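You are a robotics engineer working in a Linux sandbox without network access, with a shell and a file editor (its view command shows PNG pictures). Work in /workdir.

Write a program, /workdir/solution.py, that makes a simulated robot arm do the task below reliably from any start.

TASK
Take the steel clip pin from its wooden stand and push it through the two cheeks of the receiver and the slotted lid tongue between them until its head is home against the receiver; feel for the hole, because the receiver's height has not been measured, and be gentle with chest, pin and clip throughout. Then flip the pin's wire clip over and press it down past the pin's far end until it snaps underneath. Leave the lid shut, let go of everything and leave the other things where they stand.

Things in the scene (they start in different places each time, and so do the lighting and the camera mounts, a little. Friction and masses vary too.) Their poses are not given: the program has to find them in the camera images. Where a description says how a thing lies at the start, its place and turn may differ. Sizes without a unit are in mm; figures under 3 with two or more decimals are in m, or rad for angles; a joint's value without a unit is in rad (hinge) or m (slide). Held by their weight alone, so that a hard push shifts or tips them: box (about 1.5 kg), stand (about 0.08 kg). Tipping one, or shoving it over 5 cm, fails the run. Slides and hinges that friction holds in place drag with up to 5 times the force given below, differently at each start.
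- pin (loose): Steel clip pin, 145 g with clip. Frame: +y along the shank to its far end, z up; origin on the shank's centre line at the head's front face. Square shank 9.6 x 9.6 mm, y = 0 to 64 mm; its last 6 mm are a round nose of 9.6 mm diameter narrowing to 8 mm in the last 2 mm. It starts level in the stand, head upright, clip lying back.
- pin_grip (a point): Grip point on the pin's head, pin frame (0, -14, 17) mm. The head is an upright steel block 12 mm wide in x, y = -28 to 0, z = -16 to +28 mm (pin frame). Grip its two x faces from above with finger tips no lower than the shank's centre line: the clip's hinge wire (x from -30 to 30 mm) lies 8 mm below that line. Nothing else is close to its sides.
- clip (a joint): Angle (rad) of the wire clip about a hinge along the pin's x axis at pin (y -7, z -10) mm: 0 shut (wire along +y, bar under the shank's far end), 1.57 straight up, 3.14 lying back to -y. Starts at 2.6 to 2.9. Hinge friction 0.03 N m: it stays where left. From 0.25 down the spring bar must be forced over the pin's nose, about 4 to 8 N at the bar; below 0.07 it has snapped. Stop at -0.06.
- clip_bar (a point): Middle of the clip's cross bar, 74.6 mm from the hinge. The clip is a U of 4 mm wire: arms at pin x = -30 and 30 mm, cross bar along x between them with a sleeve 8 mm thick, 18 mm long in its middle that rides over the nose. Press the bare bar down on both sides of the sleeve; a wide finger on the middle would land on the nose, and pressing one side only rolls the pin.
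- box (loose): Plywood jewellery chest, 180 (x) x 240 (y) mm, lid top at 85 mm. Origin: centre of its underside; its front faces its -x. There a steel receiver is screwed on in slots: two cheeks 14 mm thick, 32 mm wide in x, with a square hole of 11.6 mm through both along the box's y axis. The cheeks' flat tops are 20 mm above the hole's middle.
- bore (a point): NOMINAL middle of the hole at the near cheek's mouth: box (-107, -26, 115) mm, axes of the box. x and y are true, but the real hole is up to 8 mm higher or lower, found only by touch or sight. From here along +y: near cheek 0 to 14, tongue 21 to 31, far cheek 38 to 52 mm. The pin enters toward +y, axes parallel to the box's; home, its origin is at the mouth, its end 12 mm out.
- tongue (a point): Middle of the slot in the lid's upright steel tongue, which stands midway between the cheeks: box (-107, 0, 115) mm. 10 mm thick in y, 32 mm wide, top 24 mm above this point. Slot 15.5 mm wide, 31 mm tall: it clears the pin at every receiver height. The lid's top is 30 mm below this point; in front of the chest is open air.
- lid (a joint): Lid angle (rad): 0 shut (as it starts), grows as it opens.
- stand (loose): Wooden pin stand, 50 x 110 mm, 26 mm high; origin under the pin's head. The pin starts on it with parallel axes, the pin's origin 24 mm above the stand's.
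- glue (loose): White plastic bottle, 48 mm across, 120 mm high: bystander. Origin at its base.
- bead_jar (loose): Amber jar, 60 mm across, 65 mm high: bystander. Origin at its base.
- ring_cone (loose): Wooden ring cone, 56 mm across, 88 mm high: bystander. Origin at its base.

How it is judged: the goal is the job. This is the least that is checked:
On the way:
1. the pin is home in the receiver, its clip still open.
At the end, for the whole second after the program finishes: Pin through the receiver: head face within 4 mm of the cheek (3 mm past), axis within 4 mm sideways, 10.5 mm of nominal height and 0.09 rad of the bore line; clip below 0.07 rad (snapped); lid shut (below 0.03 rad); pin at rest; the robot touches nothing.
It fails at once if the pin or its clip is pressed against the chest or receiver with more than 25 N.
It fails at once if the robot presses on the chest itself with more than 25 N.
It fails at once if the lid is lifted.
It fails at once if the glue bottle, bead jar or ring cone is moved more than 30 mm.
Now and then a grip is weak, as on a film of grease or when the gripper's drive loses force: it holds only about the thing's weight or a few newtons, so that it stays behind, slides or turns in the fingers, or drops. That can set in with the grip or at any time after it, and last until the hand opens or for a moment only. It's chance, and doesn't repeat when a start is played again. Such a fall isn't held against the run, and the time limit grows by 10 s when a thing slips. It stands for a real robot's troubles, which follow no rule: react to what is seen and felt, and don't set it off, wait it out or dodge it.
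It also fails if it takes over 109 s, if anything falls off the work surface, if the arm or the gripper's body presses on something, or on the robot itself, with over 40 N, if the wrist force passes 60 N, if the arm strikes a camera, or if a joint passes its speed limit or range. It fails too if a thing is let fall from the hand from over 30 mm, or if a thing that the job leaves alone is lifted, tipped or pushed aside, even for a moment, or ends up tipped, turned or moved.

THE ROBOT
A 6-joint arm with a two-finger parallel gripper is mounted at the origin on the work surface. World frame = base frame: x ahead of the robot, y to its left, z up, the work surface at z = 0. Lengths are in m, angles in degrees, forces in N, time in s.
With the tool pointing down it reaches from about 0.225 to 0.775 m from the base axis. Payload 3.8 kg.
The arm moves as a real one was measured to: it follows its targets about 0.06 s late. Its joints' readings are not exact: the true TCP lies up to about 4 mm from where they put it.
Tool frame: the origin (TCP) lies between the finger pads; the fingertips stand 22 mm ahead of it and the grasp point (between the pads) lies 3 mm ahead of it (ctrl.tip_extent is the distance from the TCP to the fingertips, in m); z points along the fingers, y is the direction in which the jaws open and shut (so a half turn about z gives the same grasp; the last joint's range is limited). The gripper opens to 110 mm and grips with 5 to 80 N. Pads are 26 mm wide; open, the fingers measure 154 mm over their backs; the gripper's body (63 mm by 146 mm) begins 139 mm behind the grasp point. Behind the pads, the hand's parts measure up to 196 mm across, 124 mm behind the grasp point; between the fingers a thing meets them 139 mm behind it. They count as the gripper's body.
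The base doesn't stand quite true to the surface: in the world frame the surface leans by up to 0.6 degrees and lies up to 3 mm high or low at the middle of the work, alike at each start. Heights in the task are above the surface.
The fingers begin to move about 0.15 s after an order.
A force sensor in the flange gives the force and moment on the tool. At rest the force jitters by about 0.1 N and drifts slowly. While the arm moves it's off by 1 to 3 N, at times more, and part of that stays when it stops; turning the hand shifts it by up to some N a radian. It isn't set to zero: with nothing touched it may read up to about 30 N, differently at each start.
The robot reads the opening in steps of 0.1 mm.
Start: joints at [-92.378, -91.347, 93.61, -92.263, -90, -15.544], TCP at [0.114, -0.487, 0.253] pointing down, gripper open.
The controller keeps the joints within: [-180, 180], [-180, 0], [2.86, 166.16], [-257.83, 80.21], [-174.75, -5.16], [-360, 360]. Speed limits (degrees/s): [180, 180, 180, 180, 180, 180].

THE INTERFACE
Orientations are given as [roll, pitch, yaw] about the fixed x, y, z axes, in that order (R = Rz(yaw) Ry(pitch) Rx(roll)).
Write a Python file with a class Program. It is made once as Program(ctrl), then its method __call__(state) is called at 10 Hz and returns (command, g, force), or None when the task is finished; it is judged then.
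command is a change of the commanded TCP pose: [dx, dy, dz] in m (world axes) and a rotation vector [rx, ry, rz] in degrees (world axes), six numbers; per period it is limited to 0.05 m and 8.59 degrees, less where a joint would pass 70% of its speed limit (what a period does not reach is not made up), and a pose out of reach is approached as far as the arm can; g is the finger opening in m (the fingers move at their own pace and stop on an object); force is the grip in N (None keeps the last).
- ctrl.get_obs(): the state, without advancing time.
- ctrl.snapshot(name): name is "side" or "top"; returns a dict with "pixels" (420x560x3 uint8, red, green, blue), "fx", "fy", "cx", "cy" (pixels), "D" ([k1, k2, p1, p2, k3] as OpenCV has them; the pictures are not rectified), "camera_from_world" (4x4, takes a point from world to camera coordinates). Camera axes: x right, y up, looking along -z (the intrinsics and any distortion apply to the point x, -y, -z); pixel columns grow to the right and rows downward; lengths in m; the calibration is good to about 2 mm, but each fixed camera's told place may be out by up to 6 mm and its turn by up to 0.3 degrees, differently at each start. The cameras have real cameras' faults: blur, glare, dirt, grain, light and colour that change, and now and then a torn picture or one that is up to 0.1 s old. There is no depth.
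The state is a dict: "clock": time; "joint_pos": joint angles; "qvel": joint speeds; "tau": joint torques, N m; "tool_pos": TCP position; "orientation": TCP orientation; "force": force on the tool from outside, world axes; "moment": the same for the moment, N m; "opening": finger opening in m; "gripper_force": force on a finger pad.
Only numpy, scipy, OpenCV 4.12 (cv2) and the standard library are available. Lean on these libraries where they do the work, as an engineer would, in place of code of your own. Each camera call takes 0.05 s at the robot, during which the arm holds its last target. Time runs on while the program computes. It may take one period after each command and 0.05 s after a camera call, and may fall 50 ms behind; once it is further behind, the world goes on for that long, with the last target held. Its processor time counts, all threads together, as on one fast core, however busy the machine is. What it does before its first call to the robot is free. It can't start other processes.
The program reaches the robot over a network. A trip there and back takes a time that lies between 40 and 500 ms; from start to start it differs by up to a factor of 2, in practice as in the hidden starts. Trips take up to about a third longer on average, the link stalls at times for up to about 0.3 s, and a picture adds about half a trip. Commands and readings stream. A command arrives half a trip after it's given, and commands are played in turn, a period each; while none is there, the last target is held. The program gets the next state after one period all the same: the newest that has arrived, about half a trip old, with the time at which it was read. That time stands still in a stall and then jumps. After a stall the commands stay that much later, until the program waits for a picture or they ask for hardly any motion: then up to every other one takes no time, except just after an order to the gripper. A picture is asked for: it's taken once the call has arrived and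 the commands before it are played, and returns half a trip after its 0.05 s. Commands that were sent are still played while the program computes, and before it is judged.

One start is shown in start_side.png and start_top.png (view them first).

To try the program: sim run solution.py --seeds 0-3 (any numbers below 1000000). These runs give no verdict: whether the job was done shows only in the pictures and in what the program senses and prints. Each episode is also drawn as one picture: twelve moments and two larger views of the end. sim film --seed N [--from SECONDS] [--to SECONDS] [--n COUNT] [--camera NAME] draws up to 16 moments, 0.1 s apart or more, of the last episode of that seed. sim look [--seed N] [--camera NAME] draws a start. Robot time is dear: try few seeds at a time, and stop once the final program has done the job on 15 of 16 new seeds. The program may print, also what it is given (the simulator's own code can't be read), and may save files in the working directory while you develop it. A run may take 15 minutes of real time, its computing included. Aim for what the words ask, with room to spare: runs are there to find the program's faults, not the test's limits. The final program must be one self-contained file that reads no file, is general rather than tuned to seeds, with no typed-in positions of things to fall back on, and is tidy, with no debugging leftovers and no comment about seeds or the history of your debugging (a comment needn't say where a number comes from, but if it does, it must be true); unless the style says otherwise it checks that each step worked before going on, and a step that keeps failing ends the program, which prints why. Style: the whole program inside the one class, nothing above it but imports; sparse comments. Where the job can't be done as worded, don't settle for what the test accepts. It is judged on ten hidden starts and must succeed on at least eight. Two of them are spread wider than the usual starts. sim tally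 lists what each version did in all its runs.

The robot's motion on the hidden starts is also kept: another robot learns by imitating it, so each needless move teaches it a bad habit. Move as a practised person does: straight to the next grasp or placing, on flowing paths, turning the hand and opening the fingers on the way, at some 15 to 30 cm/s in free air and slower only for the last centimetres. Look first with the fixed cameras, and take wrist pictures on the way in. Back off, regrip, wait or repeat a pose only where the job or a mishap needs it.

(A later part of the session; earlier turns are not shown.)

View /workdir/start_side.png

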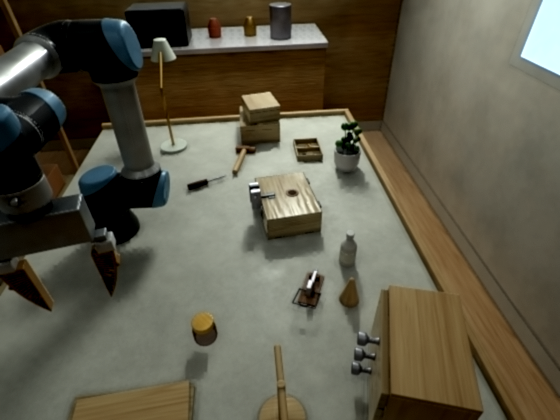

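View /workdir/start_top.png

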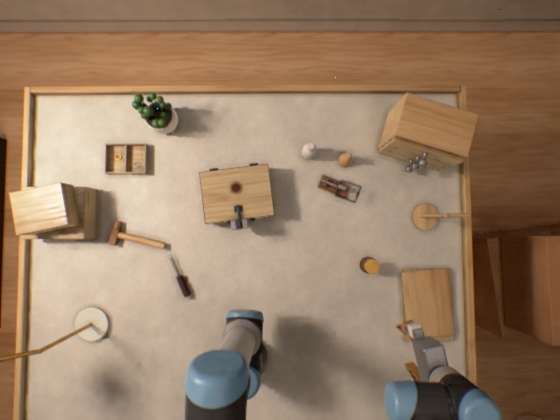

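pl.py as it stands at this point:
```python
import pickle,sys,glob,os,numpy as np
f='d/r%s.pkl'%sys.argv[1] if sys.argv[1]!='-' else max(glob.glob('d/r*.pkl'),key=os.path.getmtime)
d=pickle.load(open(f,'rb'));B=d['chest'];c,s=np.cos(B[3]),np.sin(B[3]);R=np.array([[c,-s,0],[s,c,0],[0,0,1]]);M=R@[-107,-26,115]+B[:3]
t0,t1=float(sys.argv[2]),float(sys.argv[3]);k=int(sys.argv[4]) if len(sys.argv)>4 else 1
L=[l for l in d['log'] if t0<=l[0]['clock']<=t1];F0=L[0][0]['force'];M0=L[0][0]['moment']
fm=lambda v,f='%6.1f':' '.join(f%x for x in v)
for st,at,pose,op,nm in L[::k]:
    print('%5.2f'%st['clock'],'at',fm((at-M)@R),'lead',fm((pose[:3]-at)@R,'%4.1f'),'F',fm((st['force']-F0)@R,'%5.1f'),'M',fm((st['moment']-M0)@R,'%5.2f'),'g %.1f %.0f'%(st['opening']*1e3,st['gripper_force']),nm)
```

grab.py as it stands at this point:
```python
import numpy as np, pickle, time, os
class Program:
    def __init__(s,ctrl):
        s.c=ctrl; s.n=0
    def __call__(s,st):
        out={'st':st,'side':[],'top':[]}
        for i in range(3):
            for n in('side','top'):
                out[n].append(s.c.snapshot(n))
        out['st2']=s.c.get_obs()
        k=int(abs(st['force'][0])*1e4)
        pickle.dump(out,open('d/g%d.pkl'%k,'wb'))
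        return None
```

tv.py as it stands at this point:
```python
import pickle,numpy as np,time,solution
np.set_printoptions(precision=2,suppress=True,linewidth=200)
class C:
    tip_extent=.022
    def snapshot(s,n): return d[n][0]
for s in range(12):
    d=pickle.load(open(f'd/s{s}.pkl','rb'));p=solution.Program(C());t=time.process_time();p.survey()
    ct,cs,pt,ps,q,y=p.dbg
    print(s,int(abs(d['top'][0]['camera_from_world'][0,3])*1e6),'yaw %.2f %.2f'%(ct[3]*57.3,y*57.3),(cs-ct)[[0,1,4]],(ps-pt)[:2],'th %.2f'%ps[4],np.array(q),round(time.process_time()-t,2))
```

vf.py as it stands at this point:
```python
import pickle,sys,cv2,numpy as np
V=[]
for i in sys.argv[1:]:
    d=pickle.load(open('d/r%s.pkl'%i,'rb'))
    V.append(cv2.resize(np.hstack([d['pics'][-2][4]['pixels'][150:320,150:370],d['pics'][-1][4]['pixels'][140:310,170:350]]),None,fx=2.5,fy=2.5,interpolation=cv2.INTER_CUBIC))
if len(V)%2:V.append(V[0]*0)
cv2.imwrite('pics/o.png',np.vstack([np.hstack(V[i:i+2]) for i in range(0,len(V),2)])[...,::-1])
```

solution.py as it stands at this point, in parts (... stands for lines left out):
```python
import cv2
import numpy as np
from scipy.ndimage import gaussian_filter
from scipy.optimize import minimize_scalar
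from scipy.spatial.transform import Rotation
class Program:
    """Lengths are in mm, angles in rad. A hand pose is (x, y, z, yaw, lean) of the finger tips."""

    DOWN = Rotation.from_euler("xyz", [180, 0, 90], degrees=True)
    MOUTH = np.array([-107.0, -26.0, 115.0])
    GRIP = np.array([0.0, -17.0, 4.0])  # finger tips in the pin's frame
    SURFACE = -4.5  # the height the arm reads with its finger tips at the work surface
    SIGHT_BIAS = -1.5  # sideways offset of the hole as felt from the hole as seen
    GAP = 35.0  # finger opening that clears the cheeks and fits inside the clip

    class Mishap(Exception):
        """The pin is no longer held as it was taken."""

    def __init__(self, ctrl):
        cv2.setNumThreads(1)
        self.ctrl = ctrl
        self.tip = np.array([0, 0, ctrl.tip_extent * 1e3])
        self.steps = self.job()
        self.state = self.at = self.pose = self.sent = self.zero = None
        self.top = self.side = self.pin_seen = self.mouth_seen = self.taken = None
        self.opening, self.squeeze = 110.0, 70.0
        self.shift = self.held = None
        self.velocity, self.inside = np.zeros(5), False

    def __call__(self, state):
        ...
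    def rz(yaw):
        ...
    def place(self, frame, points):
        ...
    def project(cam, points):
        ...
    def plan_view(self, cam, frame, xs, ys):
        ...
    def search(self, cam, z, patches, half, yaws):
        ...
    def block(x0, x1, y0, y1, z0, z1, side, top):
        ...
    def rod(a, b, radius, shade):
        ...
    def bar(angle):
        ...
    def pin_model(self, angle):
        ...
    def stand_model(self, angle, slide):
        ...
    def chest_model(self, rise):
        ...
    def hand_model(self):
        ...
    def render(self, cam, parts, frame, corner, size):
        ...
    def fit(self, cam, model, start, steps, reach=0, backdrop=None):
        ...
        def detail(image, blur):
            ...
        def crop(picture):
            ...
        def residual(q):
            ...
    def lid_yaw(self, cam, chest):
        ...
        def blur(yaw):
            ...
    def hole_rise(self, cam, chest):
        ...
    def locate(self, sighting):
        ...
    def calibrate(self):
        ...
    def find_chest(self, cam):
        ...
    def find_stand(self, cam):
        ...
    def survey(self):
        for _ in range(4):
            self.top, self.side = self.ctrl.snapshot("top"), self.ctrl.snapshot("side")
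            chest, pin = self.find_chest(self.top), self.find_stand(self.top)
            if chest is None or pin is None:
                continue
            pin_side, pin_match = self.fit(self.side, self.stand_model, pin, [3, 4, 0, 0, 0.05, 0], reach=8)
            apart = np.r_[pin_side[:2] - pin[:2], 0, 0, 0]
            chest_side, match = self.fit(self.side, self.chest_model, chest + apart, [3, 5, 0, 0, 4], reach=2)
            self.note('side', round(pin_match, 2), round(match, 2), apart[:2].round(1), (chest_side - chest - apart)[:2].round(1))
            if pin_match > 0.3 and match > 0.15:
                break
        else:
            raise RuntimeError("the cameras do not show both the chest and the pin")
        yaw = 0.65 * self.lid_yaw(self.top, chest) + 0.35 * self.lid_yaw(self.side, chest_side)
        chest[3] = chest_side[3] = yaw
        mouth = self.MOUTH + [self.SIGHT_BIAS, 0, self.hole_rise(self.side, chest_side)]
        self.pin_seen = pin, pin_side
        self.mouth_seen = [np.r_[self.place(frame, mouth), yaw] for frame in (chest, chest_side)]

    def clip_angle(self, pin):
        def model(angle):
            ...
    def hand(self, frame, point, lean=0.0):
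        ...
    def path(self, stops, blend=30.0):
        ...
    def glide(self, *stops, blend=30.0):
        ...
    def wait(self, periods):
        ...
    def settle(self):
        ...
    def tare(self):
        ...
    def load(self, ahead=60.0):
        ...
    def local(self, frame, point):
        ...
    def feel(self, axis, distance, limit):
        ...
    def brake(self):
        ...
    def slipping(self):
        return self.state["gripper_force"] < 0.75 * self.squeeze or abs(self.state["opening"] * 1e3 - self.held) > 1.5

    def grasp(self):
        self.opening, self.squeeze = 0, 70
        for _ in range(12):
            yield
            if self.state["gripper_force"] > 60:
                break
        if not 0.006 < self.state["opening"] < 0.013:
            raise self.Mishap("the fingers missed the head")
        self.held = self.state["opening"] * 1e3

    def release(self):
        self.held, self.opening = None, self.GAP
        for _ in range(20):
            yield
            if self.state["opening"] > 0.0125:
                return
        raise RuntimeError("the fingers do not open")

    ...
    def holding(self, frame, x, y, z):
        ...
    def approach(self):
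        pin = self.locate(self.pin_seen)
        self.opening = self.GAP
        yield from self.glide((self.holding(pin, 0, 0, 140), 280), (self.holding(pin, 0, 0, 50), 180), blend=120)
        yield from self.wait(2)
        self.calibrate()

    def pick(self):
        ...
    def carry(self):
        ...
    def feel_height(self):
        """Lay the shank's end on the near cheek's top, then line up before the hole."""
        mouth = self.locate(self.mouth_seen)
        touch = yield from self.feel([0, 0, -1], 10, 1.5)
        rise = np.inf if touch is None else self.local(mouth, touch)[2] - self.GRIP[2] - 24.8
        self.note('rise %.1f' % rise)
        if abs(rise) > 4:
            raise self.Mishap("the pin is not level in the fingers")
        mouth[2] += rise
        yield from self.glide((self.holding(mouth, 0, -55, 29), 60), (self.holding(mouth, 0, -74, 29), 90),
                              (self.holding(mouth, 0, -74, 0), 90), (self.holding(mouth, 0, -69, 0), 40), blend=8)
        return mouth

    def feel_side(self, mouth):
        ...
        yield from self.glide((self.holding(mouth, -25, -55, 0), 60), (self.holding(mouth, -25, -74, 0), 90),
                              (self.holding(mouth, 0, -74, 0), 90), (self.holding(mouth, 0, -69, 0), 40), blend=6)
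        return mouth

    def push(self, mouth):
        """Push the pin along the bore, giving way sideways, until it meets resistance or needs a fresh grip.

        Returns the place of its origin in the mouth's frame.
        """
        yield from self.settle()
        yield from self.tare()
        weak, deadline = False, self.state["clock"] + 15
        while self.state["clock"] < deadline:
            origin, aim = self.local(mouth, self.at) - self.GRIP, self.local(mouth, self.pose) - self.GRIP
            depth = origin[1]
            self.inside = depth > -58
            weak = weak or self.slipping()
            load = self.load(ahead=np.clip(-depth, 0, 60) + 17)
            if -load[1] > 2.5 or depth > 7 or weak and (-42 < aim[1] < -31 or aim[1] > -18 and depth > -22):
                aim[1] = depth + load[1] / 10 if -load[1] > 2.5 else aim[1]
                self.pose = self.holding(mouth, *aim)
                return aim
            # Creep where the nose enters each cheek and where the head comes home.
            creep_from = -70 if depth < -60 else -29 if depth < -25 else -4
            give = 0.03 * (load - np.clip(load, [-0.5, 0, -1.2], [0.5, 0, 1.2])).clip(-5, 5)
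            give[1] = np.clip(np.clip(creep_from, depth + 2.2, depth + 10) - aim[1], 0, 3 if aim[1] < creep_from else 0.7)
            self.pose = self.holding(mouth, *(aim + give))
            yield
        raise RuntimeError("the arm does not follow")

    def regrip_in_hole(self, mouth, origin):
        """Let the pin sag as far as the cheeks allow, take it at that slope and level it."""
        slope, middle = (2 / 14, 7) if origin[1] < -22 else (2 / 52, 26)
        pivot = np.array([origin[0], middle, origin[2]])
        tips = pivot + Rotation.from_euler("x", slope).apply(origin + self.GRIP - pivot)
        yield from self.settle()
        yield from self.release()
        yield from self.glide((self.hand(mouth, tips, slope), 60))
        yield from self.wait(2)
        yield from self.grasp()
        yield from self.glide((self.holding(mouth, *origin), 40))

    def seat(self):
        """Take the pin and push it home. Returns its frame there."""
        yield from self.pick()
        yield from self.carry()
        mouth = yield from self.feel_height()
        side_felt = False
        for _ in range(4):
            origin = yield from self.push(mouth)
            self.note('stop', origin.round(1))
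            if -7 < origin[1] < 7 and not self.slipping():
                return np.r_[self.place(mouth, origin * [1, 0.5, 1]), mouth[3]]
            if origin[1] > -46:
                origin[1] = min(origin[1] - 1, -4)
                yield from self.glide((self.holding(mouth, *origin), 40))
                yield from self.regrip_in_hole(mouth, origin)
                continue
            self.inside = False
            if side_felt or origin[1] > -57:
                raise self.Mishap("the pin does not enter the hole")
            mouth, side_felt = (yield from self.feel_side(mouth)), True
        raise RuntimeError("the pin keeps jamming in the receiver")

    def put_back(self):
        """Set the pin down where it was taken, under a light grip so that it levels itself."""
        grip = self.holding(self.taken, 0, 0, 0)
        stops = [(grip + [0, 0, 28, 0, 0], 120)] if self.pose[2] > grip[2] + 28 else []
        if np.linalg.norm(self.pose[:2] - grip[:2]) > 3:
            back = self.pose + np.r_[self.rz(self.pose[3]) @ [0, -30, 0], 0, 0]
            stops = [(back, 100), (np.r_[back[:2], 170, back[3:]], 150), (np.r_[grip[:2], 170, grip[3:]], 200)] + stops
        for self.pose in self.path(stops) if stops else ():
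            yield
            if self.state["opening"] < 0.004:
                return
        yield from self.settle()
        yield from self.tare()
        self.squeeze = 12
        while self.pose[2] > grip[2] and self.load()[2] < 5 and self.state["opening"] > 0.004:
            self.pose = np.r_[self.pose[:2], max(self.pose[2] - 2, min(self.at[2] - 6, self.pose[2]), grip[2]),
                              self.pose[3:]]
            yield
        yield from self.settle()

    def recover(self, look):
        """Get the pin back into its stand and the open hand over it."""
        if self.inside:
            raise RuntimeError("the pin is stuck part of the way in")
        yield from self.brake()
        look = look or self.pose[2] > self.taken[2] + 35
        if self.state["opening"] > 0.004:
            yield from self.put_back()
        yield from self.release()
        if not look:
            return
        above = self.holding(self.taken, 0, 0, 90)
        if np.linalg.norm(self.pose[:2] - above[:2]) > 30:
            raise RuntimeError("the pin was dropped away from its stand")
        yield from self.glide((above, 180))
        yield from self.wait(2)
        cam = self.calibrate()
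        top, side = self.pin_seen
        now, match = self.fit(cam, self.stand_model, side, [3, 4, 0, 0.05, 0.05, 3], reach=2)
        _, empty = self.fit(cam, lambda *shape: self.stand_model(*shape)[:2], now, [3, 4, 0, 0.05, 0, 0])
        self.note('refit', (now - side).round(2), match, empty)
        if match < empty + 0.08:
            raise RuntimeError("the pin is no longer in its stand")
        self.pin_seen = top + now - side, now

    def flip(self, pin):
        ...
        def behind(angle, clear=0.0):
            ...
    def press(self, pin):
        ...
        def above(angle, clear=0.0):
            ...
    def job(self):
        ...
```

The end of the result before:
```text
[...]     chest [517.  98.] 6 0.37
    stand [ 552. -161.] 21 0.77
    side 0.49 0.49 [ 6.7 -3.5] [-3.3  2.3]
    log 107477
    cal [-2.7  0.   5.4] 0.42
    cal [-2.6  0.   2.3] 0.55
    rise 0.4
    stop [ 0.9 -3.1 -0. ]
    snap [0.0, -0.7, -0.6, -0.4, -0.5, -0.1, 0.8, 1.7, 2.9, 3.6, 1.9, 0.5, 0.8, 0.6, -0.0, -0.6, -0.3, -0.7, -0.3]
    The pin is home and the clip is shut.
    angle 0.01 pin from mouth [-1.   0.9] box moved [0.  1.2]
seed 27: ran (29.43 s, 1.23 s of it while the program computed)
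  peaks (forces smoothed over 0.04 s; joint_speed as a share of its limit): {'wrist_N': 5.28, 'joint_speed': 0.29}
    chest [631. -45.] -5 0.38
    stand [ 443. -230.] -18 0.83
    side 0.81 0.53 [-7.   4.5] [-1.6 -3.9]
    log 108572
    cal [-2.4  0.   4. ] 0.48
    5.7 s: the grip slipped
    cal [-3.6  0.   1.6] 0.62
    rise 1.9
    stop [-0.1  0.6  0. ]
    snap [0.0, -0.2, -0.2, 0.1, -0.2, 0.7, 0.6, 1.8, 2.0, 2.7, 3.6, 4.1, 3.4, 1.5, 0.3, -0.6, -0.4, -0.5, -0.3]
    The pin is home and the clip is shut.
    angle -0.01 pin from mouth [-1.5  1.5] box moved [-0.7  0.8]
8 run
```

```bash
cd /workdir; python3 pl.py 118993 5.2 14 | cut -c1-30,50-; python3 pl.py 108572 5.5 9.5 2| cut -c1-30,50-
```

```text
 5.24 at   75.0 -461.0  -87.0  F   0.0   0.0   0.0 M  0.00  0.00  0.00 g 9.4 70 job/seat/carry/glide
 5.34 at   75.1 -461.0  -87.0  F   0.1   0.2  -0.6 M -0.03  0.03 -0.01 g 9.4 70 job/seat/carry/glide
 5.44 at   74.9 -460.9  -86.6  F   0.1  -0.3  -3.0 M -0.00  0.07  0.02 g 9.5 27 job/recover/put_back/settle
 5.54 at   74.8 -460.9  -83.6  F  -0.0   0.6  -3.5 M -0.00  0.07 -0.01 g 10.0 19 job/recover/put_back/settle
 5.64 at   75.1 -461.0  -79.0  F   0.0   0.6  -2.1 M -0.05 -0.00 -0.02 g 10.0 19 job/recover/put_back/tare
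 5.74 at   75.0 -461.0  -78.8  F  -0.0   0.8  -2.5 M -0.04  0.00 -0.01 g 10.0 19 job/recover/put_back/tare
 5.84 at   75.0 -461.0  -78.9  F   0.2   0.4  -2.9 M -0.06  0.00 -0.02 g 10.0 19 job/recover/put_back
 5.94 at   75.0 -461.0  -78.9  F  -0.1   0.5  -2.9 M -0.05  0.01 -0.02 g 10.0 19 job/recover/put_back
 6.04 at   75.0 -461.0  -79.3  F  -0.3   0.4  -2.2 M -0.09  0.03 -0.01 g 10.6 12 job/recover/put_back
 6.14 at   75.1 -461.1  -81.1  F   0.3  -0.5  -1.2 M -0.14  0.00  0.01 g 10.6 12 job/recover/put_back
 6.24 at   75.1 -461.1  -83.1  F   0.5  -0.7  -0.1 M -0.24 -0.01  0.00 g 10.6 12 job/recover/put_back
 6.34 at   75.2 -461.2  -85.0  F   0.9  -1.2  -0.1 M -0.28 -0.05  0.00 g 10.6 12 job/recover/put_back/settle
 6.44 at   75.5 -461.4  -86.0  F  -2.8   1.8  14.7 M  0.64  1.04  0.02 g 10.7 12 job/recover/put_back/settle
 6.54 at   75.6 -461.4  -86.0  F  -3.1   1.9  14.7 M  0.75  1.15  0.02 g 10.7 12 job/recover/put_back/settle
 6.64 at   75.6 -461.4  -85.9  F  -2.9   1.8  14.2 M  0.71  1.14  0.03 g 10.7 12 job/recover/put_back/settle
 6.74 at   75.6 -461.4  -86.0  F  -2.6   1.8  14.2 M  0.72  1.14  0.03 g 10.7 12 job/recover/put_back/settle
 6.84 at   75.6 -461.4  -86.0  F  -2.6   1.8  14.5 M  0.72  1.14  0.02 g 10.7 12 job/recover/put_back/settle
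 6.94 at   75.6 -461.4  -85.9  F  -2.7   1.7  14.3 M  0.73  1.13  0.03 g 10.7 12 job/recover/put_back/settle
 7.04 at   75.6 -461.4  -85.9  F  -2.9   2.0  14.4 M  0.71  1.13  0.04 g 10.7 12 job/recover/put_back/settle
 7.06 at   75.6 -461.4  -85.9  F  -3.0   2.0  14.5 M  0.72  1.12  0.04 g 10.7 12 job/recover/put_back/settle
 7.06 at   75.6 -461.4  -85.9  F  -3.0   2.0  14.5 M  0.72  1.12  0.04 g 10.7 12 job/recover/put_back/settle
 7.34 at   75.6 -461.4  -85.9  F  -2.7   1.6  14.4 M  0.72  1.13  0.02 g 10.7 12 job/recover/put_back/settle
 7.44 at   75.6 -461.4  -85.9  F  -3.4   1.4  14.6 M  0.72  1.13  0.04 g 10.7 12 job/recover/put_back/settle
 7.54 at   75.6 -461.4  -85.9  F  -2.8   2.2  14.3 M  0.72  1.12  0.04 g 10.7 12 job/recover/put_back/settle
 7.64 at   75.6 -461.4  -86.0  F  -2.6   1.7  14.6 M  0.71  1.12  0.03 g 10.7 12 job/recover/put_back/settle
 7.74 at   75.6 -461.4  -86.0  F  -2.6   1.7  14.5 M  0.73  1.13  0.03 g 10.7 12 job/recover/put_back/settle
 7.84 at   75.6 -461.4  -86.0  F  -2.5   1.8  14.4 M  0.71  1.13  0.03 g 10.7 12 job/recover/put_back/settle
 7.94 at   75.5 -461.4  -86.0  F  -2.9   1.8  14.2 M  0.72  1.12  0.03 g 10.7 12 job/recover/put_back/settle
 8.04 at   75.6 -461.4  -86.0  F  -2.7   1.7  14.3 M  0.72  1.13  0.03 g 10.7 12 job/recover/put_back/settle
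 8.14 at   75.6 -461.4  -86.0  F  -2.6   1.8  14.3 M  0.73  1.13  0.03 g 10.7 12 job/recover/put_back/settle
 8.24 at   75.6 -461.4  -85.9  F  -2.9   1.8  14.1 M  0.72  1.13  0.03 g 10.7 12 job/recover/put_back/settle
 8.34 at   75.6 -461.4  -85.9  F  -2.7   1.9  14.5 M  0.72  1.13  0.04 g 10.7 12 job/recover/release
 8.44 at   75.6 -461.4  -85.9  F  -2.9   1.5  14.3 M  0.72  1.13  0.03 g 10.7 12 job/recover/release
 8.54 at   75.6 -461.3  -85.9  F  -2.8   1.7  14.6 M  0.72  1.13  0.03 g 10.7 12 job/recover/release
 8.64 at   75.6 -461.4  -85.9  F  -2.8   2.1  14.2 M  0.72  1.12  0.02 g 10.7 12 job/recover/release
 8.74 at   75.4 -461.2  -86.3  F   0.1  -0.6  -1.4 M -0.01  0.10  0.02 g 17.6 0 job/seat/pick/glide
 8.84 at   75.1 -461.0  -87.0  F   0.3  -0.1  -0.8 M -0.02  0.07  0.01 g 32.8 0 job/seat/pick
 8.94 at   75.0 -461.0  -87.0  F   0.5   0.2  -0.9 M -0.03  0.06  0.01 g 34.7 0 job/seat/pick/grasp
 9.04 at   75.1 -461.0  -87.0  F   0.4  -0.0  -0.8 M -0.03  0.06  0.01 g 35.0 0 job/seat/pick/grasp
 9.14 at   75.0 -461.0  -87.0  F   0.2   0.1  -0.8 M -0.03  0.06  0.01 g 35.0 0 job/seat/pick/grasp
 9.24 at   75.0 -461.1  -87.0  F   0.4  -0.0  -0.6 M -0.03  0.06  0.00 g 35.0 0 job/seat/pick/grasp
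 9.34 at   75.1 -461.0  -87.0  F   0.4  -0.1  -1.2 M -0.02  0.07  0.02 g 28.2 0 job/seat/pick/grasp
 9.44 at   75.1 -461.0  -87.0  F   0.3   0.1  -1.0 M -0.01 -0.02  0.02 g 7.4 70 job/seat/carry/glide
 9.54 at   75.1 -461.0  -87.0  F   0.6   0.3  -0.9 M -0.00 -0.03  0.01 g 7.4 70 job/seat/carry/glide
 9.64 at   75.1 -461.0  -87.0  F   0.4  -0.1  -1.0 M -0.02  0.01  0.02 g 9.5 29 job/recover/put_back/settle
 9.74 at   74.9 -460.9  -86.3  F  -0.2   0.4  -3.1 M -0.02  0.07  0.01 g 9.7 26 job/recover/put_back/settle
 9.84 at   74.8 -460.9  -82.7  F   0.4   0.4  -3.2 M -0.02  0.06  0.00 g 9.5 26 job/recover/put_back/settle
 9.94 at   75.2 -461.1  -78.8  F   0.1  -0.0  -2.4 M -0.05  0.01  0.01 g 9.5 26 job/recover/put_back/tare
10.04 at   75.0 -461.0  -78.9  F   0.0   0.1  -3.6 M -0.04  0.03  0.00 g 9.5 26 job/recover/put_back/tare
10.14 at   74.9 -460.9  -78.9  F   0.2   0.4  -3.5 M -0.05  0.01 -0.01 g 9.5 26 job/recover/put_back
10.24 at   74.9 -460.9  -78.9  F   0.5  -0.1  -2.8 M -0.06  0.02 -0.01 g 9.5 26 job/recover/put_back
10.34 at   75.0 -461.0  -78.9  F   0.1   0.5  -3.3 M -0.05  0.01  0.01 g 9.5 26 job/recover/put_back
10.44 at   75.1 -461.1  -79.5  F  -0.1   0.5  -2.4 M -0.09  0.01  0.01 g 10.7 12 job/recover/put_back
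10.54 at   75.1 -461.1  -81.5  F   0.6  -1.0  -1.1 M -0.15  0.00  0.02 g 10.7 12 job/recover/put_back
10.64 at   75.1 -461.2  -83.4  F   0.6  -0.7  -0.1 M -0.25 -0.01  0.02 g 10.7 12 job/recover/put_back/settle
10.74 at   75.1 -461.1  -85.0  F  -0.0  -1.2   0.2 M -0.25 -0.04  0.00 g 10.7 12 job/recover/put_back/settle
10.84 at   75.2 -461.2  -86.0  F   0.5  -1.1  -0.1 M -0.28 -0.03  0.02 g 10.7 12 job/recover/put_back/settle
10.94 at   75.4 -461.3  -86.4  F  -1.6   1.6  10.2 M  0.53  0.80  0.03 g 10.7 12 job/recover/put_back/settle
11.04 at   75.4 -461.3  -86.3  F  -1.6   1.1   9.2 M  0.48  0.77  0.03 g 10.7 12 job/recover/put_back/settle
11.14 at   75.4 -461.2  -86.4  F  -1.9   1.3   9.2 M  0.46  0.76  0.04 g 10.7 12 job/recover/put_back/settle
11.24 at   75.4 -461.3  -86.3  F  -1.9   1.2   8.9 M  0.46  0.75  0.03 g 10.7 12 job/recover/put_back/settle
11.34 at   75.4 -461.3  -86.3  F  -1.8   1.1   9.2 M  0.47  0.74  0.03 g 10.7 12 job/recover/put_back/settle
11.44 at   75.4 -461.3  -86.3  F  -1.7   1.0   9.0 M  0.46  0.75  0.03 g 10.7 12 job/recover/put_back/settle
11.54 at   75.4 -461.3  -86.3  F  -1.6   1.1   9.1 M  0.45  0.73  0.03 g 10.7 12 job/recover/put_back/settle
11.64 at   75.4 -461.2  -86.3  F  -1.4   1.2   9.0 M  0.46  0.74  0.02 g 10.7 12 job/recover/put_back/settle
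11.74 at   75.4 -461.3  -86.3  F  -1.4   0.9   8.8 M  0.47  0.76  0.02 g 10.7 12 job/recover/put_back/settle
11.84 at   75.4 -461.3  -86.3  F  -1.7   1.0   8.9 M  0.45  0.75  0.02 g 10.7 12 job/recover/put_back/settle
11.94 at   75.4 -461.3  -86.3  F  -1.6   1.0   8.9 M  0.46  0.75  0.03 g 10.7 12 job/recover/put_back/settle
12.04 at   75.4 -461.3  -86.3  F  -1.6   1.3   8.7 M  0.46  0.74  0.02 g 10.7 12 job/recover/put_back/settle
12.14 at   75.4 -461.3  -86.3  F  -1.7   1.3   8.9 M  0.47  0.74  0.02 g 10.7 12 job/recover/put_back/settle
12.24 at   75.4 -461.3  -86.3  F  -1.7   1.1   8.9 M  0.47  0.74  0.02 g 10.7 12 job/recover/put_back/settle
12.34 at   75.4 -461.2  -86.3  F  -1.8   0.8   8.9 M  0.47  0.75  0.03 g 10.7 12 job/recover/put_back/settle
12.44 at   75.4 -461.2  -86.3  F  -1.5   0.9   8.8 M  0.46  0.76  0.03 g 10.7 12 job/recover/put_back/settle
12.54 at   75.4 -461.2  -86.4  F  -1.4   1.3   8.9 M  0.46  0.76  0.03 g 10.7 12 job/recover/put_back/settle
12.64 at   75.4 -461.2  -86.3  F  -1.5   0.9   9.2 M  0.46  0.75  0.02 g 10.7 12 job/recover/release
12.74 at   75.4 -461.3  -86.3  F  -1.7   0.9   9.0 M  0.46  0.75  0.02 g 10.7 12 job/recover/release
12.84 at   75.4 -461.3  -86.3  F  -1.7   1.4   9.0 M  0.45  0.74  0.03 g 10.7 12 job/recover/release
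12.94 at   75.4 -461.2  -86.3  F  -1.6   1.1   8.8 M  0.47  0.75  0.02 g 10.7 12 job/recover/release
13.04 at   75.3 -461.2  -86.6  F  -0.3   0.3  -1.5 M -0.01  0.08  0.01 g 17.6 0 job/recover/glide
13.14 at   75.1 -461.0  -86.9  F   0.1   0.3  -1.3 M -0.04  0.05 -0.00 g 32.8 0 job/recover/glide
13.24 at   75.0 -461.0  -87.0  F   0.0   0.0  -1.1 M -0.03  0.05 -0.00 g 34.7 0 job/recover/glide
13.34 at   74.9 -460.9  -86.2  F   0.4  -0.2  -0.4 M -0.03  0.06  0.01 g 35.0 0 job/recover/glide
13.44 at   74.9 -460.9  -82.3  F  -0.2   0.0  -2.2 M -0.00  0.04  0.01 g 35.0 0 job/recover/glide
13.54 at   74.9 -460.9  -73.8  F   1.3  -0.2  -1.8 M -0.01  0.04 -0.00 g 35.0 0 job/recover/glide
13.64 at   74.9 -461.0  -60.8  F   1.1  -0.5  -3.9 M -0.02  0.04  0.01 g 35.0 0 job/recover/glide
13.74 at   75.1 -461.0  -44.5  F  -0.0   0.6  -2.3 M -0.01  0.02  0.01 g 35.0 0 job/recover/glide
13.84 at   75.2 -461.1  -27.8  F   1.0   0.2  -2.0 M -0.01  0.03  0.00 g 35.0 0 job/recover/glide
13.94 at   75.2 -461.2  -13.5  F   0.9  -0.1  -1.0 M -0.02  0.03  0.01 g 35.0 0 job/recover/wait
 5.55 at  -72.8 -190.8  -87.1  F   0.0   0.0   0.0 M  0.00  0.00  0.00 g 9.5 70 job/seat/carry/glide
 5.75 at  -72.9 -190.7  -84.3  F  -0.2   0.1  -1.8 M  0.00  0.02  0.01 g 9.2 39 job/recover/put_back/settle
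 5.95 at  -72.7 -190.9  -78.9  F   0.3  -0.0  -1.1 M -0.01 -0.01  0.01 g 9.2 38 job/recover/put_back/tare
 6.15 at  -72.8 -190.8  -79.1  F   0.1   0.4  -1.2 M -0.01 -0.02  0.01 g 9.2 38 job/recover/put_back
 6.35 at  -72.8 -190.8  -79.3  F   0.4   0.2  -0.7 M  0.01 -0.03  0.02 g 10.9 12 job/recover/put_back
 6.55 at  -72.8 -190.8  -83.1  F  -0.6   0.6  -0.9 M -0.01  0.01  0.01 g 10.9 12 job/recover/put_back
 6.75 at  -72.9 -190.8  -86.9  F  -0.5  -0.6  -0.8 M -0.04  0.01  0.01 g 10.9 12 job/recover/release
 6.95 at  -72.8 -190.8  -87.0  F  -0.6   0.6   1.1 M  0.15  0.25  0.01 g 10.9 12 job/recover/release
 7.15 at  -72.8 -190.8  -87.0  F  -0.2  -0.2   0.4 M -0.00 -0.01  0.01 g 30.5 0 job/seat/pick/glide
 7.35 at  -72.8 -190.8  -87.0  F  -0.1   0.0   0.5 M -0.01 -0.00  0.01 g 34.9 0 job/seat/pick/grasp
 7.55 at  -72.7 -190.9  -87.0  F   0.3   0.1   0.5 M  0.01 -0.01  0.01 g 35.0 0 job/seat/pick/grasp
 7.75 at  -72.8 -190.9  -87.0  F  -0.6   0.2   1.2 M  0.10  0.13  0.02 g 9.1 49 job/seat/pick/grasp
 7.95 at  -72.8 -190.9  -87.0  F  -0.4   0.2   0.6 M  0.01  0.04  0.01 g 7.7 70 job/seat/carry/glide
 8.15 at  -72.9 -190.7  -84.3  F   0.9  -0.0  -1.8 M -0.03  0.01  0.01 g 7.7 70 job/seat/carry/glide
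 8.35 at  -72.9 -190.7  -73.0  F   0.6  -0.7  -1.9 M -0.02 -0.00 -0.00 g 7.7 70 job/seat/carry/glide
 8.55 at  -73.0 -190.7  -53.3  F  -0.1  -0.7  -3.0 M -0.00  0.04  0.00 g 7.7 70 job/seat/carry/glide
 8.75 at  -72.8 -190.8  -18.0  F  -0.3  -0.3  -0.7 M -0.01 -0.01  0.01 g 7.7 70 job/seat/carry/glide
 8.95 at  -72.3 -190.4   20.1  F  -1.7  -0.4  -1.7 M -0.19  0.15 -0.00 g 7.7 70 job/seat/carry/glide
 9.15 at  -59.0 -174.8   47.5  F  -1.9  -0.6   0.3 M -0.25  0.16 -0.00 g 7.7 70 job/seat/carry/glide
 9.35 at  -31.6 -140.8   49.5  F  -0.2   0.9  -1.3 M  0.06 -0.08  0.01 g 7.7 70 job/seat/carry/glide
```

```bash
cd /workdir; python3 - <<'E'
s=open('solution.py').read()
def rep(a,b):
    global s
    assert s.count(a)==1,(a,s.count(a)); s=s.replace(a,b)
rep('''        self.squeeze = 12
        while self.pose[2] > grip[2] and self.load()[2] < 5 and self.state["opening"] > 0.004:
            self.pose = np.r_[self.pose[:2], max(self.pose[2] - 2, min(self.at[2] - 6, self.pose[2]), grip[2]),
                              self.pose[3:]]
            yield
        yield from self.settle()
''','''        self.squeeze, floor = 6, grip[2] + 2
        while self.at[2] > floor + 2 and self.load()[2] < 5 and self.state["opening"] > 0.004:
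            self.pose = np.r_[self.pose[:2], max(self.pose[2] - 2, self.at[2] - 7, floor), self.pose[3:]]
            yield
''')
rep("< 0.75 * self.squeeze","< 0.85 * self.squeeze")
rep('''        self.opening, self.squeeze = 0, 70
''','''        self.opening = 0
''')
rep("if not 0.006 <","if not 0.005 <")
rep('''    def release(self):
        self.held, self.opening = None, self.GAP
''','''    def release(self, opening):
        self.held, self.opening = None, opening
''')
rep('''            if self.state["opening"] > 0.0125:
                return''','''            if self.state["opening"] > 0.0125:
                self.squeeze = self.FIRM
                return''')
rep("110.0, 70.0","110.0, self.FIRM")
rep('''    GAP = 35.0  # finger opening that clears the cheeks and fits inside the clip''','''    HEAD_GAP, CLIP_GAP = 27.0, 35.0  # finger openings: round the head; clear of the cheeks but inside the clip
    FIRM, LIGHT = 70.0, 6.0''')
rep("self.squeeze, floor = 6,","self.squeeze, floor = self.LIGHT,")
rep('''self.state["gripper_force"] > 60''','''self.state["gripper_force"] > 0.9 * self.FIRM''')
rep("self.opening = self.GAP","self.opening = self.HEAD_GAP")
rep('''        yield from self.release()
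        for _''','''        yield from self.release(self.CLIP_GAP)
        for _''')
s=s.replace("self.release()","self.release(self.HEAD_GAP)")
rep('''        Returns the place of its origin in the mouth's frame.''','''        Returns its origin's place in the mouth's frame, and whether it met resistance under a sound grip.''')
rep('''            if -load[1] > 2.5 or depth > 7 or weak and (-42 < aim[1] < -31 or aim[1] > -18 and depth > -22):
                aim[1] = depth + load[1] / 10 if -load[1] > 2.5 else aim[1]
                self.pose = self.holding(mouth, *aim)
                return aim
''','''            if -load[1] > 2.5:
                aim[1] = depth + load[1] / 10
                self.pose = self.holding(mouth, *aim)
                return aim, not weak
            supported = -42 < aim[1] < -31 or depth > -20
            if weak and supported or depth > 7:
                return aim, False
''')
rep("origin = yield from self.push(mouth)","origin, stopped = yield from self.push(mouth)")
rep("if -7 < origin[1] < 7 and not self.slipping():","if stopped and origin[1] > -7:")
rep('''        for _ in range(4):
            origin''','''        for _ in range(5):
            origin''')
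rep('''        touch = yield from self.feel([0, 0, -1], 10, 1.5)
        rise = np.inf if touch is None else self.local(mouth, touch)[2] - self.GRIP[2] - 24.8
        self.note('rise %.1f' % rise)
        if abs(rise) > 4:
            raise self.Mishap("the pin is not level in the fingers")
        mouth[2] += rise
''','''        above_cheek = self.GRIP[2] + 4.8 + 20
        lowest = self.SURFACE + self.MOUTH[2] - 12 + above_cheek
        touch = yield from self.feel([0, 0, -1], self.pose[2] - lowest, 1.5)
        if touch is None or touch[2] > lowest + 24:
            raise self.Mishap("the pin is not level in the fingers")
        self.note('rise %.1f' % (touch[2] - above_cheek - mouth[2]))
        mouth[2] = touch[2] - above_cheek
''')
rep('''        mouth = self.MOUTH + [self.SIGHT_BIAS, 0, self.hole_rise(self.side, chest_side)]
''','''        rise = self.hole_rise(self.side, chest_side)
        self.note('hole', rise, chest_side[4].round(1))
        if abs(rise - chest_side[4]) > 5:
            rise = 8  # in doubt, feel down from the highest place
        mouth = self.MOUTH + [self.SIGHT_BIAS, 0, rise]
''')
open('solution.py','w').write(s)
E
sed -i 's/range(3)/range(1)/' grab.py; sim run grab.py --seeds 100-159 >/dev/null; ls d/g* | wc -l
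cat > tv.py <<'E'
import pickle,numpy as np,time,solution,glob,cv2
class C:
    tip_extent=.022
    def snapshot(s,n): return d[n][0]
class P(solution.Program):
    def note(s,*a): print(*a,end=' | ')
V=[]
for i,f in enumerate(sorted(glob.glob('d/g*.pkl'))):
    d=pickle.load(open(f,'rb'));p=P(C());print(i,end=' ')
    try:p.survey()
    except RuntimeError as e: print(e);continue
    print('dyaw %.1f'%((p.lid_yaw(p.top,np.r_[p.place(p.mouth_seen[0],[108.5,26,0])[:2],-4.5,p.mouth_seen[0][3]])-p.mouth_seen[0][3])*57.3/.35))
    im=p.top['pixels'].copy()
    for fr in(p.pin_seen[0],p.mouth_seen[0]): cv2.circle(im,p.project(p.top,fr[:3]).round().astype(int),2,(0,255,0),-1)
    V.append(im[120:300,140:400])
cv2.imwrite('pics/o.png',np.vstack([np.hstack(V[i:i+7]) for i in range(0,len(V)-6,7)])[...,::-1])
E
OMP_NUM_THREADS=1 python3 tv.py
```

View /workdir/pics/o.png

```text
60
0 chest [503. 220.] -5 0.43 | stand [ 425. -304.] -21 0.9 | side 0.72 0.58 [ 1.  14.7] [0.8 2.8] | hole 0.25 1.2 | dyaw 0.2
1 chest [515. 132.] 2 0.37 | stand [ 430. -206.] -23 0.77 | side 0.62 0.49 [5.6 7.6] [-1.5  0.1] | hole 0.75 -0.5 | dyaw 0.1
2 chest [535. -28.] 3 0.4 | stand [ 604. -291.] 6 0.78 | side 0.65 0.49 [-6.8 -2.2] [-0.7  0.3] | hole -0.25 -2.0 | dyaw 0.3
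3 chest [545. 135.] 4 0.47 | stand [ 403. -348.] -37 0.76 | side 0.58 0.58 [5.5 7.5] [-1.8  3.3] | hole 3.5 1.6 | dyaw -0.2
4 chest [550. 151.] 2 0.44 | stand [ 577. -360.] -23 0.84 | side 0.8 0.6 [0.2 9.1] [-0.7  2.7] | hole 5.0 5.9 | dyaw 0.4
5 chest [520. 139.] -4 0.41 | stand [ 377. -316.] -3 0.81 | side 0.71 0.41 [ 6.7 -3.7] [-0.4 -0.2] | hole 1.75 -1.7 | dyaw -1.8
6 chest [598. 139.] -8 0.39 | stand [ 535. -288.] 13 0.86 | side 0.78 0.41 [ 10.7 -10.7] [ 0.5 -1.6] | hole 6.75 7.2 | dyaw 0.6
7 chest [526. 184.] -9 0.38 | stand [ 529. -208.] -8 0.82 | side 0.7 0.34 [ 3.9 -4.5] [ 1.  -4.5] | hole 0.5 -2.9 | dyaw -1.6
8 chest [594.  14.] 7 0.48 | stand [ 428. -253.] 11 0.84 | side 0.63 0.58 [-4.5  3.4] [-1.2  0.5] | hole 0.0 0.6 | dyaw 0.1
9 chest [560.  56.] 7 0.44 | stand [ 559. -209.] 21 0.83 | side 0.82 0.57 [-14.   4.] [-0.2  0.4] | hole 3.75 3.9 | dyaw 0.1
10 chest [581.  41.] -4 0.47 | stand [ 483. -197.] 3 0.83 | side 0.6 0.51 [1.9 1.3] [ 1.5 -0.7] | hole 5.5 5.4 | dyaw 0.9
11 chest [543. 163.] -11 0.36 | stand [ 477. -198.] -1 0.77 | side 0.7 0.53 [3.9 2.1] [-1.1 -1.6] | hole -4.75 -6.4 | dyaw -0.9
12 chest [602.  96.] 14 0.49 | stand [ 510. -122.] 29 0.84 | side 0.73 0.53 [-2.9  4.6] [-1.4  0.5] | hole -5.75 -6.9 | dyaw -0.0
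13 chest [563. 152.] 0 0.41 | stand [ 505. -290.] 3 0.86 | side 0.7 0.5 [15.1 -1. ] [0.1 0.8] | hole -6.25 -4.1 | dyaw 0.1
14 chest [617.  18.] -8 0.48 | stand [ 607. -221.] 2 0.85 | side 0.86 0.59 [5.7 1.3] [ 2.  -0.3] | hole 2.5 2.4 | dyaw 1.0
15 chest [494. 187.] 5 0.4 | stand [ 446. -240.] 17 0.82 | side 0.61 0.56 [ 0.6 -0.6] [-2.5  0.3] | hole -0.5 -1.8 | dyaw -0.2
16 chest [569. -68.] -12 0.42 | stand [ 477. -327.] -18 0.85 | side 0.64 0.52 [10.   0.5] [1.9 0.7] | hole -3.0 -3.1 | dyaw 0.4
17 chest [541.  90.] 3 0.49 | stand [ 501. -290.] -12 0.86 | side 0.73 0.56 [ 8.6 -2.6] [-0.7 -4.1] | hole 0.75 4.0 | dyaw -0.2
18 chest [511. 173.] -9 0.51 | stand [ 587. -206.] 12 0.86 | side 0.7 0.51 [4.5 3.7] [ 1.7 -3.4] | hole -8.0 -5.7 | dyaw -0.4
19 chest [622.  80.] -1 0.52 | stand [ 568. -190.] -5 0.8 | side 0.7 0.57 [ 1.3 -2.6] [-0.7 -2.3] | hole 7.25 7.6 | dyaw -0.6
20 chest [528.  54.] -5 0.43 | stand [ 385. -336.] -20 0.86 | side 0.61 0.55 [4.2 8.1] [0.  3.6] | hole -4.25 -2.8 | dyaw -0.1
21 chest [605. 162.] -6 0.46 | stand [ 471. -327.] -4 0.85 | side 0.69 0.46 [ -4.9 -12.3] [ 1.1 -6.6] | hole 2.25 2.6 | dyaw 0.9
22 chest [562. -16.] 2 0.42 | stand [ 554. -327.] 8 0.84 | side 0.69 0.52 [-1.7 -4.4] [ 0.  -0.9] | hole -2.5 -3.7 | dyaw 0.3
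23 chest [535. -13.] 1 0.43 | stand [ 665. -405.] 13 0.16 | stand [ 292. -479.] 1 0.15 | stand [ 751. -268.] 30 0.17 | chest [535. -13.] 1 0.43 | stand [ 665. -405.] 13 0.16 | stand [ 292. -479.] 1 0.15 | stand [ 751. -268.] 30 0.17 | chest [535. -13.] 1 0.43 | stand [ 665. -405.] 13 0.16 | stand [ 292. -479.] 1 0.15 | stand [ 751. -268.] 30 0.17 | chest [535. -13.] 1 0.43 | stand [ 665. -405.] 13 0.16 | stand [ 292. -479.] 1 0.15 | stand [ 751. -268.] 30 0.17 | the cameras do not show both the chest and the pin
24 chest [552. 214.] -13 0.4 | stand [ 421. -241.] 4 0.81 | side 0.76 0.5 [-0.7  2.2] [-2.7 -2.8] | hole 7.75 8.4 | dyaw -1.3
25 chest [474. 216.] -14 0.34 | stand [ 402. -179.] -18 0.83 | side 0.68 0.47 [ 1.  -9.3] [ 0.1 -3. ] | hole -5.75 -5.5 | dyaw 0.5
26 chest [595.  -2.] 14 0.43 | stand [ 432. -219.] -8 0.78 | side 0.54 0.56 [ 3.6 12.4] [-0.3  3.8] | hole -3.5 -2.5 | dyaw 0.5
27 chest [572.  88.] -9 0.48 | stand [ 477. -267.] 2 0.83 | side 0.63 0.36 [ 9.9 -3.9] [-0.5 -0.7] | hole 8.75 4.2 | dyaw 0.1
28 chest [553.  83.] 4 0.53 | stand [ 570. -372.] -43 0.82 | side 0.75 0.59 [ 5.8 -6.6] [-0.1  0.1] | hole 0.0 0.8 | dyaw 0.1
29 chest [518. 135.] 6 0.36 | stand [ 459. -201.] 7 0.85 | side 0.65 0.43 [ 0.8 -6.3] [ 0.9 -2.8] | hole 0.5 -3.0 | dyaw -0.2
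30 chest [591. 191.] 10 0.43 | stand [ 436. -281.] 6 0.84 | side 0.71 0.39 [-8.2 11.7] [0.5 1.1] | hole 7.25 5.3 | dyaw 1.2
31 chest [578.  81.] 7 0.45 | stand [ 437. -202.] -8 0.78 | side 0.64 0.55 [7.4 3. ] [0.4 0.5] | hole 0.0 -0.8 | dyaw 0.6
32 chest [583. -45.] 6 0.43 | stand [ 521. -392.] 17 0.82 | side 0.75 0.59 [ 7.1 13.2] [1.6 2.9] | hole 4.0 4.2 | dyaw 0.4
33 chest [526. -47.] -3 0.39 | stand [ 451. -313.] 11 0.81 | side 0.65 0.32 [-0.3 -7.9] [0.9 0.2] | hole 4.25 0.4 | dyaw 0.2
34 chest [585.  74.] 2 0.45 | stand [ 463. -289.] 8 0.81 | side 0.68 0.55 [-4.3 -9.1] [ 0.1 -6.7] | hole 1.5 2.1 | dyaw 1.0
35 chest [585. 158.] 9 0.33 | stand [ 365. -307.] -28 0.71 | side 0.73 0.46 [ 1.8 -8. ] [0.3 0.7] | hole -8.0 -6.7 | dyaw 1.3
36 chest [548. 115.] -9 0.37 | stand [ 640. -165.] 9 0.77 | side 0.79 0.58 [ 1.3 -4.6] [0.1 3.5] | hole -4.75 -6.3 | dyaw 0.7
37 chest [513. 188.] 13 0.43 | stand [ 520. -178.] 13 0.79 | side 0.58 0.51 [ 6.5 -2.2] [-1.8 -0.1] | hole -0.25 -1.1 | dyaw -0.4
38 chest [599.   2.] 11 0.43 | stand [ 486. -335.] 1 0.84 | side 0.63 0.63 [-0.5 -3.7] [ 0.7 -1.7] | hole 5.5 5.7 | dyaw 0.1
39 chest [544.  42.] -12 0.35 | stand [ 585. -327.] 0 0.79 | side 0.61 0.46 [-6.9 -0.3] [ 0.9 -5.8] | hole 7.25 6.3 | dyaw -0.2
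40 chest [527. 129.] 8 0.35 | stand [ 511. -180.] -19 0.75 | side 0.81 0.62 [8.  4.1] [ 1.7 -1.8] | hole -2.75 -0.8 | dyaw 0.3
41 chest [555. 100.] -11 0.34 | stand [ 584. -251.] 8 0.84 | side 0.67 0.47 [-1.2 -0. ] [ 0.  -1.8] | hole -0.25 -2.3 | dyaw 0.1
42 chest [544. 104.] 13 0.39 | stand [ 534. -169.] -20 0.79 | side 0.67 0.54 [-6.5  0.7] [ 0.4 -3.2] | hole 6.5 7.1 | dyaw -0.1
43 chest [627.  24.] 10 0.38 | stand [ 506. -334.] -14 0.84 | side 0.6 0.31 [-7.7  1.6] [-0.   4.1] | hole 7.5 -7.1 | dyaw -0.5
44 chest [524.  72.] 10 0.55 | stand [ 459. -185.] 5 0.8 | side 0.8 0.58 [ 0.6 -6.2] [ 0.3 -0.6] | hole -1.75 -1.4 | dyaw 0.2
45 chest [523. 271.] -10 0.4 | stand [ 543. -164.] 8 0.81 | side 0.69 0.49 [9.6 0.2] [-0.3  3.7] | hole -1.25 -3.1 | dyaw -1.0
46 chest [607.  88.] -5 0.44 | stand [ 648. -137.] 1 0.83 | side 0.65 0.4 [0.3 6.8] [-0.4 -1.1] | hole 3.5 1.1 | dyaw -0.3
47 chest [581. 109.] -3 0.44 | stand [ 616. -133.] -2 0.81 | side 0.7 0.43 [-5.3 -1.9] [ 0.5 -5.5] | hole -6.5 -5.6 | dyaw -1.4
48 chest [560.  15.] -5 0.41 | stand [ 457. -307.] -5 0.79 | side 0.64 0.59 [-7.9 -3.9] [ 1.9 -0.9] | hole 7.25 7.0 | dyaw 0.4
49 chest [562. -12.] 4 0.4 | stand [ 411. -353.] -3 0.77 | side 0.67 0.49 [-5.6  0.4] [-2.1 -4. ] | hole 10.5 -1.2 | dyaw -0.6
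50 chest [569. -85.] -13 0.36 | stand [ 531. -306.] -11 0.87 | side 0.72 0.44 [-6.   1.6] [ 0.7 -2.2] | hole -4.0 -5.9 | dyaw -0.2
51 chest [538. 118.] -9 0.34 | stand [ 580. -289.] 11 0.85 | side 0.54 0.34 [-0.3  9.4] [-1.5 -3.1] | hole -1.0 -1.4 | dyaw 0.0
52 chest [576. 205.] 0 0.43 | stand [ 490. -186.] 13 0.81 | side 0.72 0.44 [ -7.5 -14.1] [-0.3  1.9] | hole -0.75 -2.3 | dyaw 0.4
53 chest [530.  81.] -6 0.36 | stand [ 530. -220.] -30 0.83 | side 0.6 0.38 [1.9 4.8] [-0.1 -0.4] | hole 8.0 -0.9 | dyaw 0.4
54 chest [527. 141.] -10 0.42 | stand [ 554. -148.] 17 0.84 | side 0.66 0.45 [2.1 1.9] [-0.   0.1] | hole 6.0 5.7 | dyaw -0.5
55 chest [558. 160.] 12 0.58 | stand [ 593. -143.] -11 0.9 | side 0.75 0.61 [0.7 6.6] [-0.7 -0.4] | hole -2.5 -1.1 | dyaw 1.0
56 chest [614. 132.] 4 0.56 | stand [ 537. -197.] -6 0.84 | side 0.75 0.52 [-6.3 -8. ] [-1.9 -4. ] | hole 3.5 3.5 | dyaw 0.2
57 chest [525. 133.] 4 0.38 | stand [ 467. -194.] -9 0.83 | side 0.69 0.63 [1.8 1.6] [-2.3  1.5] | hole -0.25 -2.0 | dyaw -0.1
58 chest [539.  66.] -8 0.37 | stand [ 603. -200.] 23 0.8 | side 0.7 0.54 [ 0.4 -0.8] [-2.8  1. ] | hole 5.75 7.2 | dyaw 0.1
59 chest [589.  84.] 13 0.41 | stand [ 515. -362.] 9 0.84 | side 0.65 0.53 [2.3 2.5] [-1.1  0.7] | hole 4.0 6.0 | dyaw -0.0
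```

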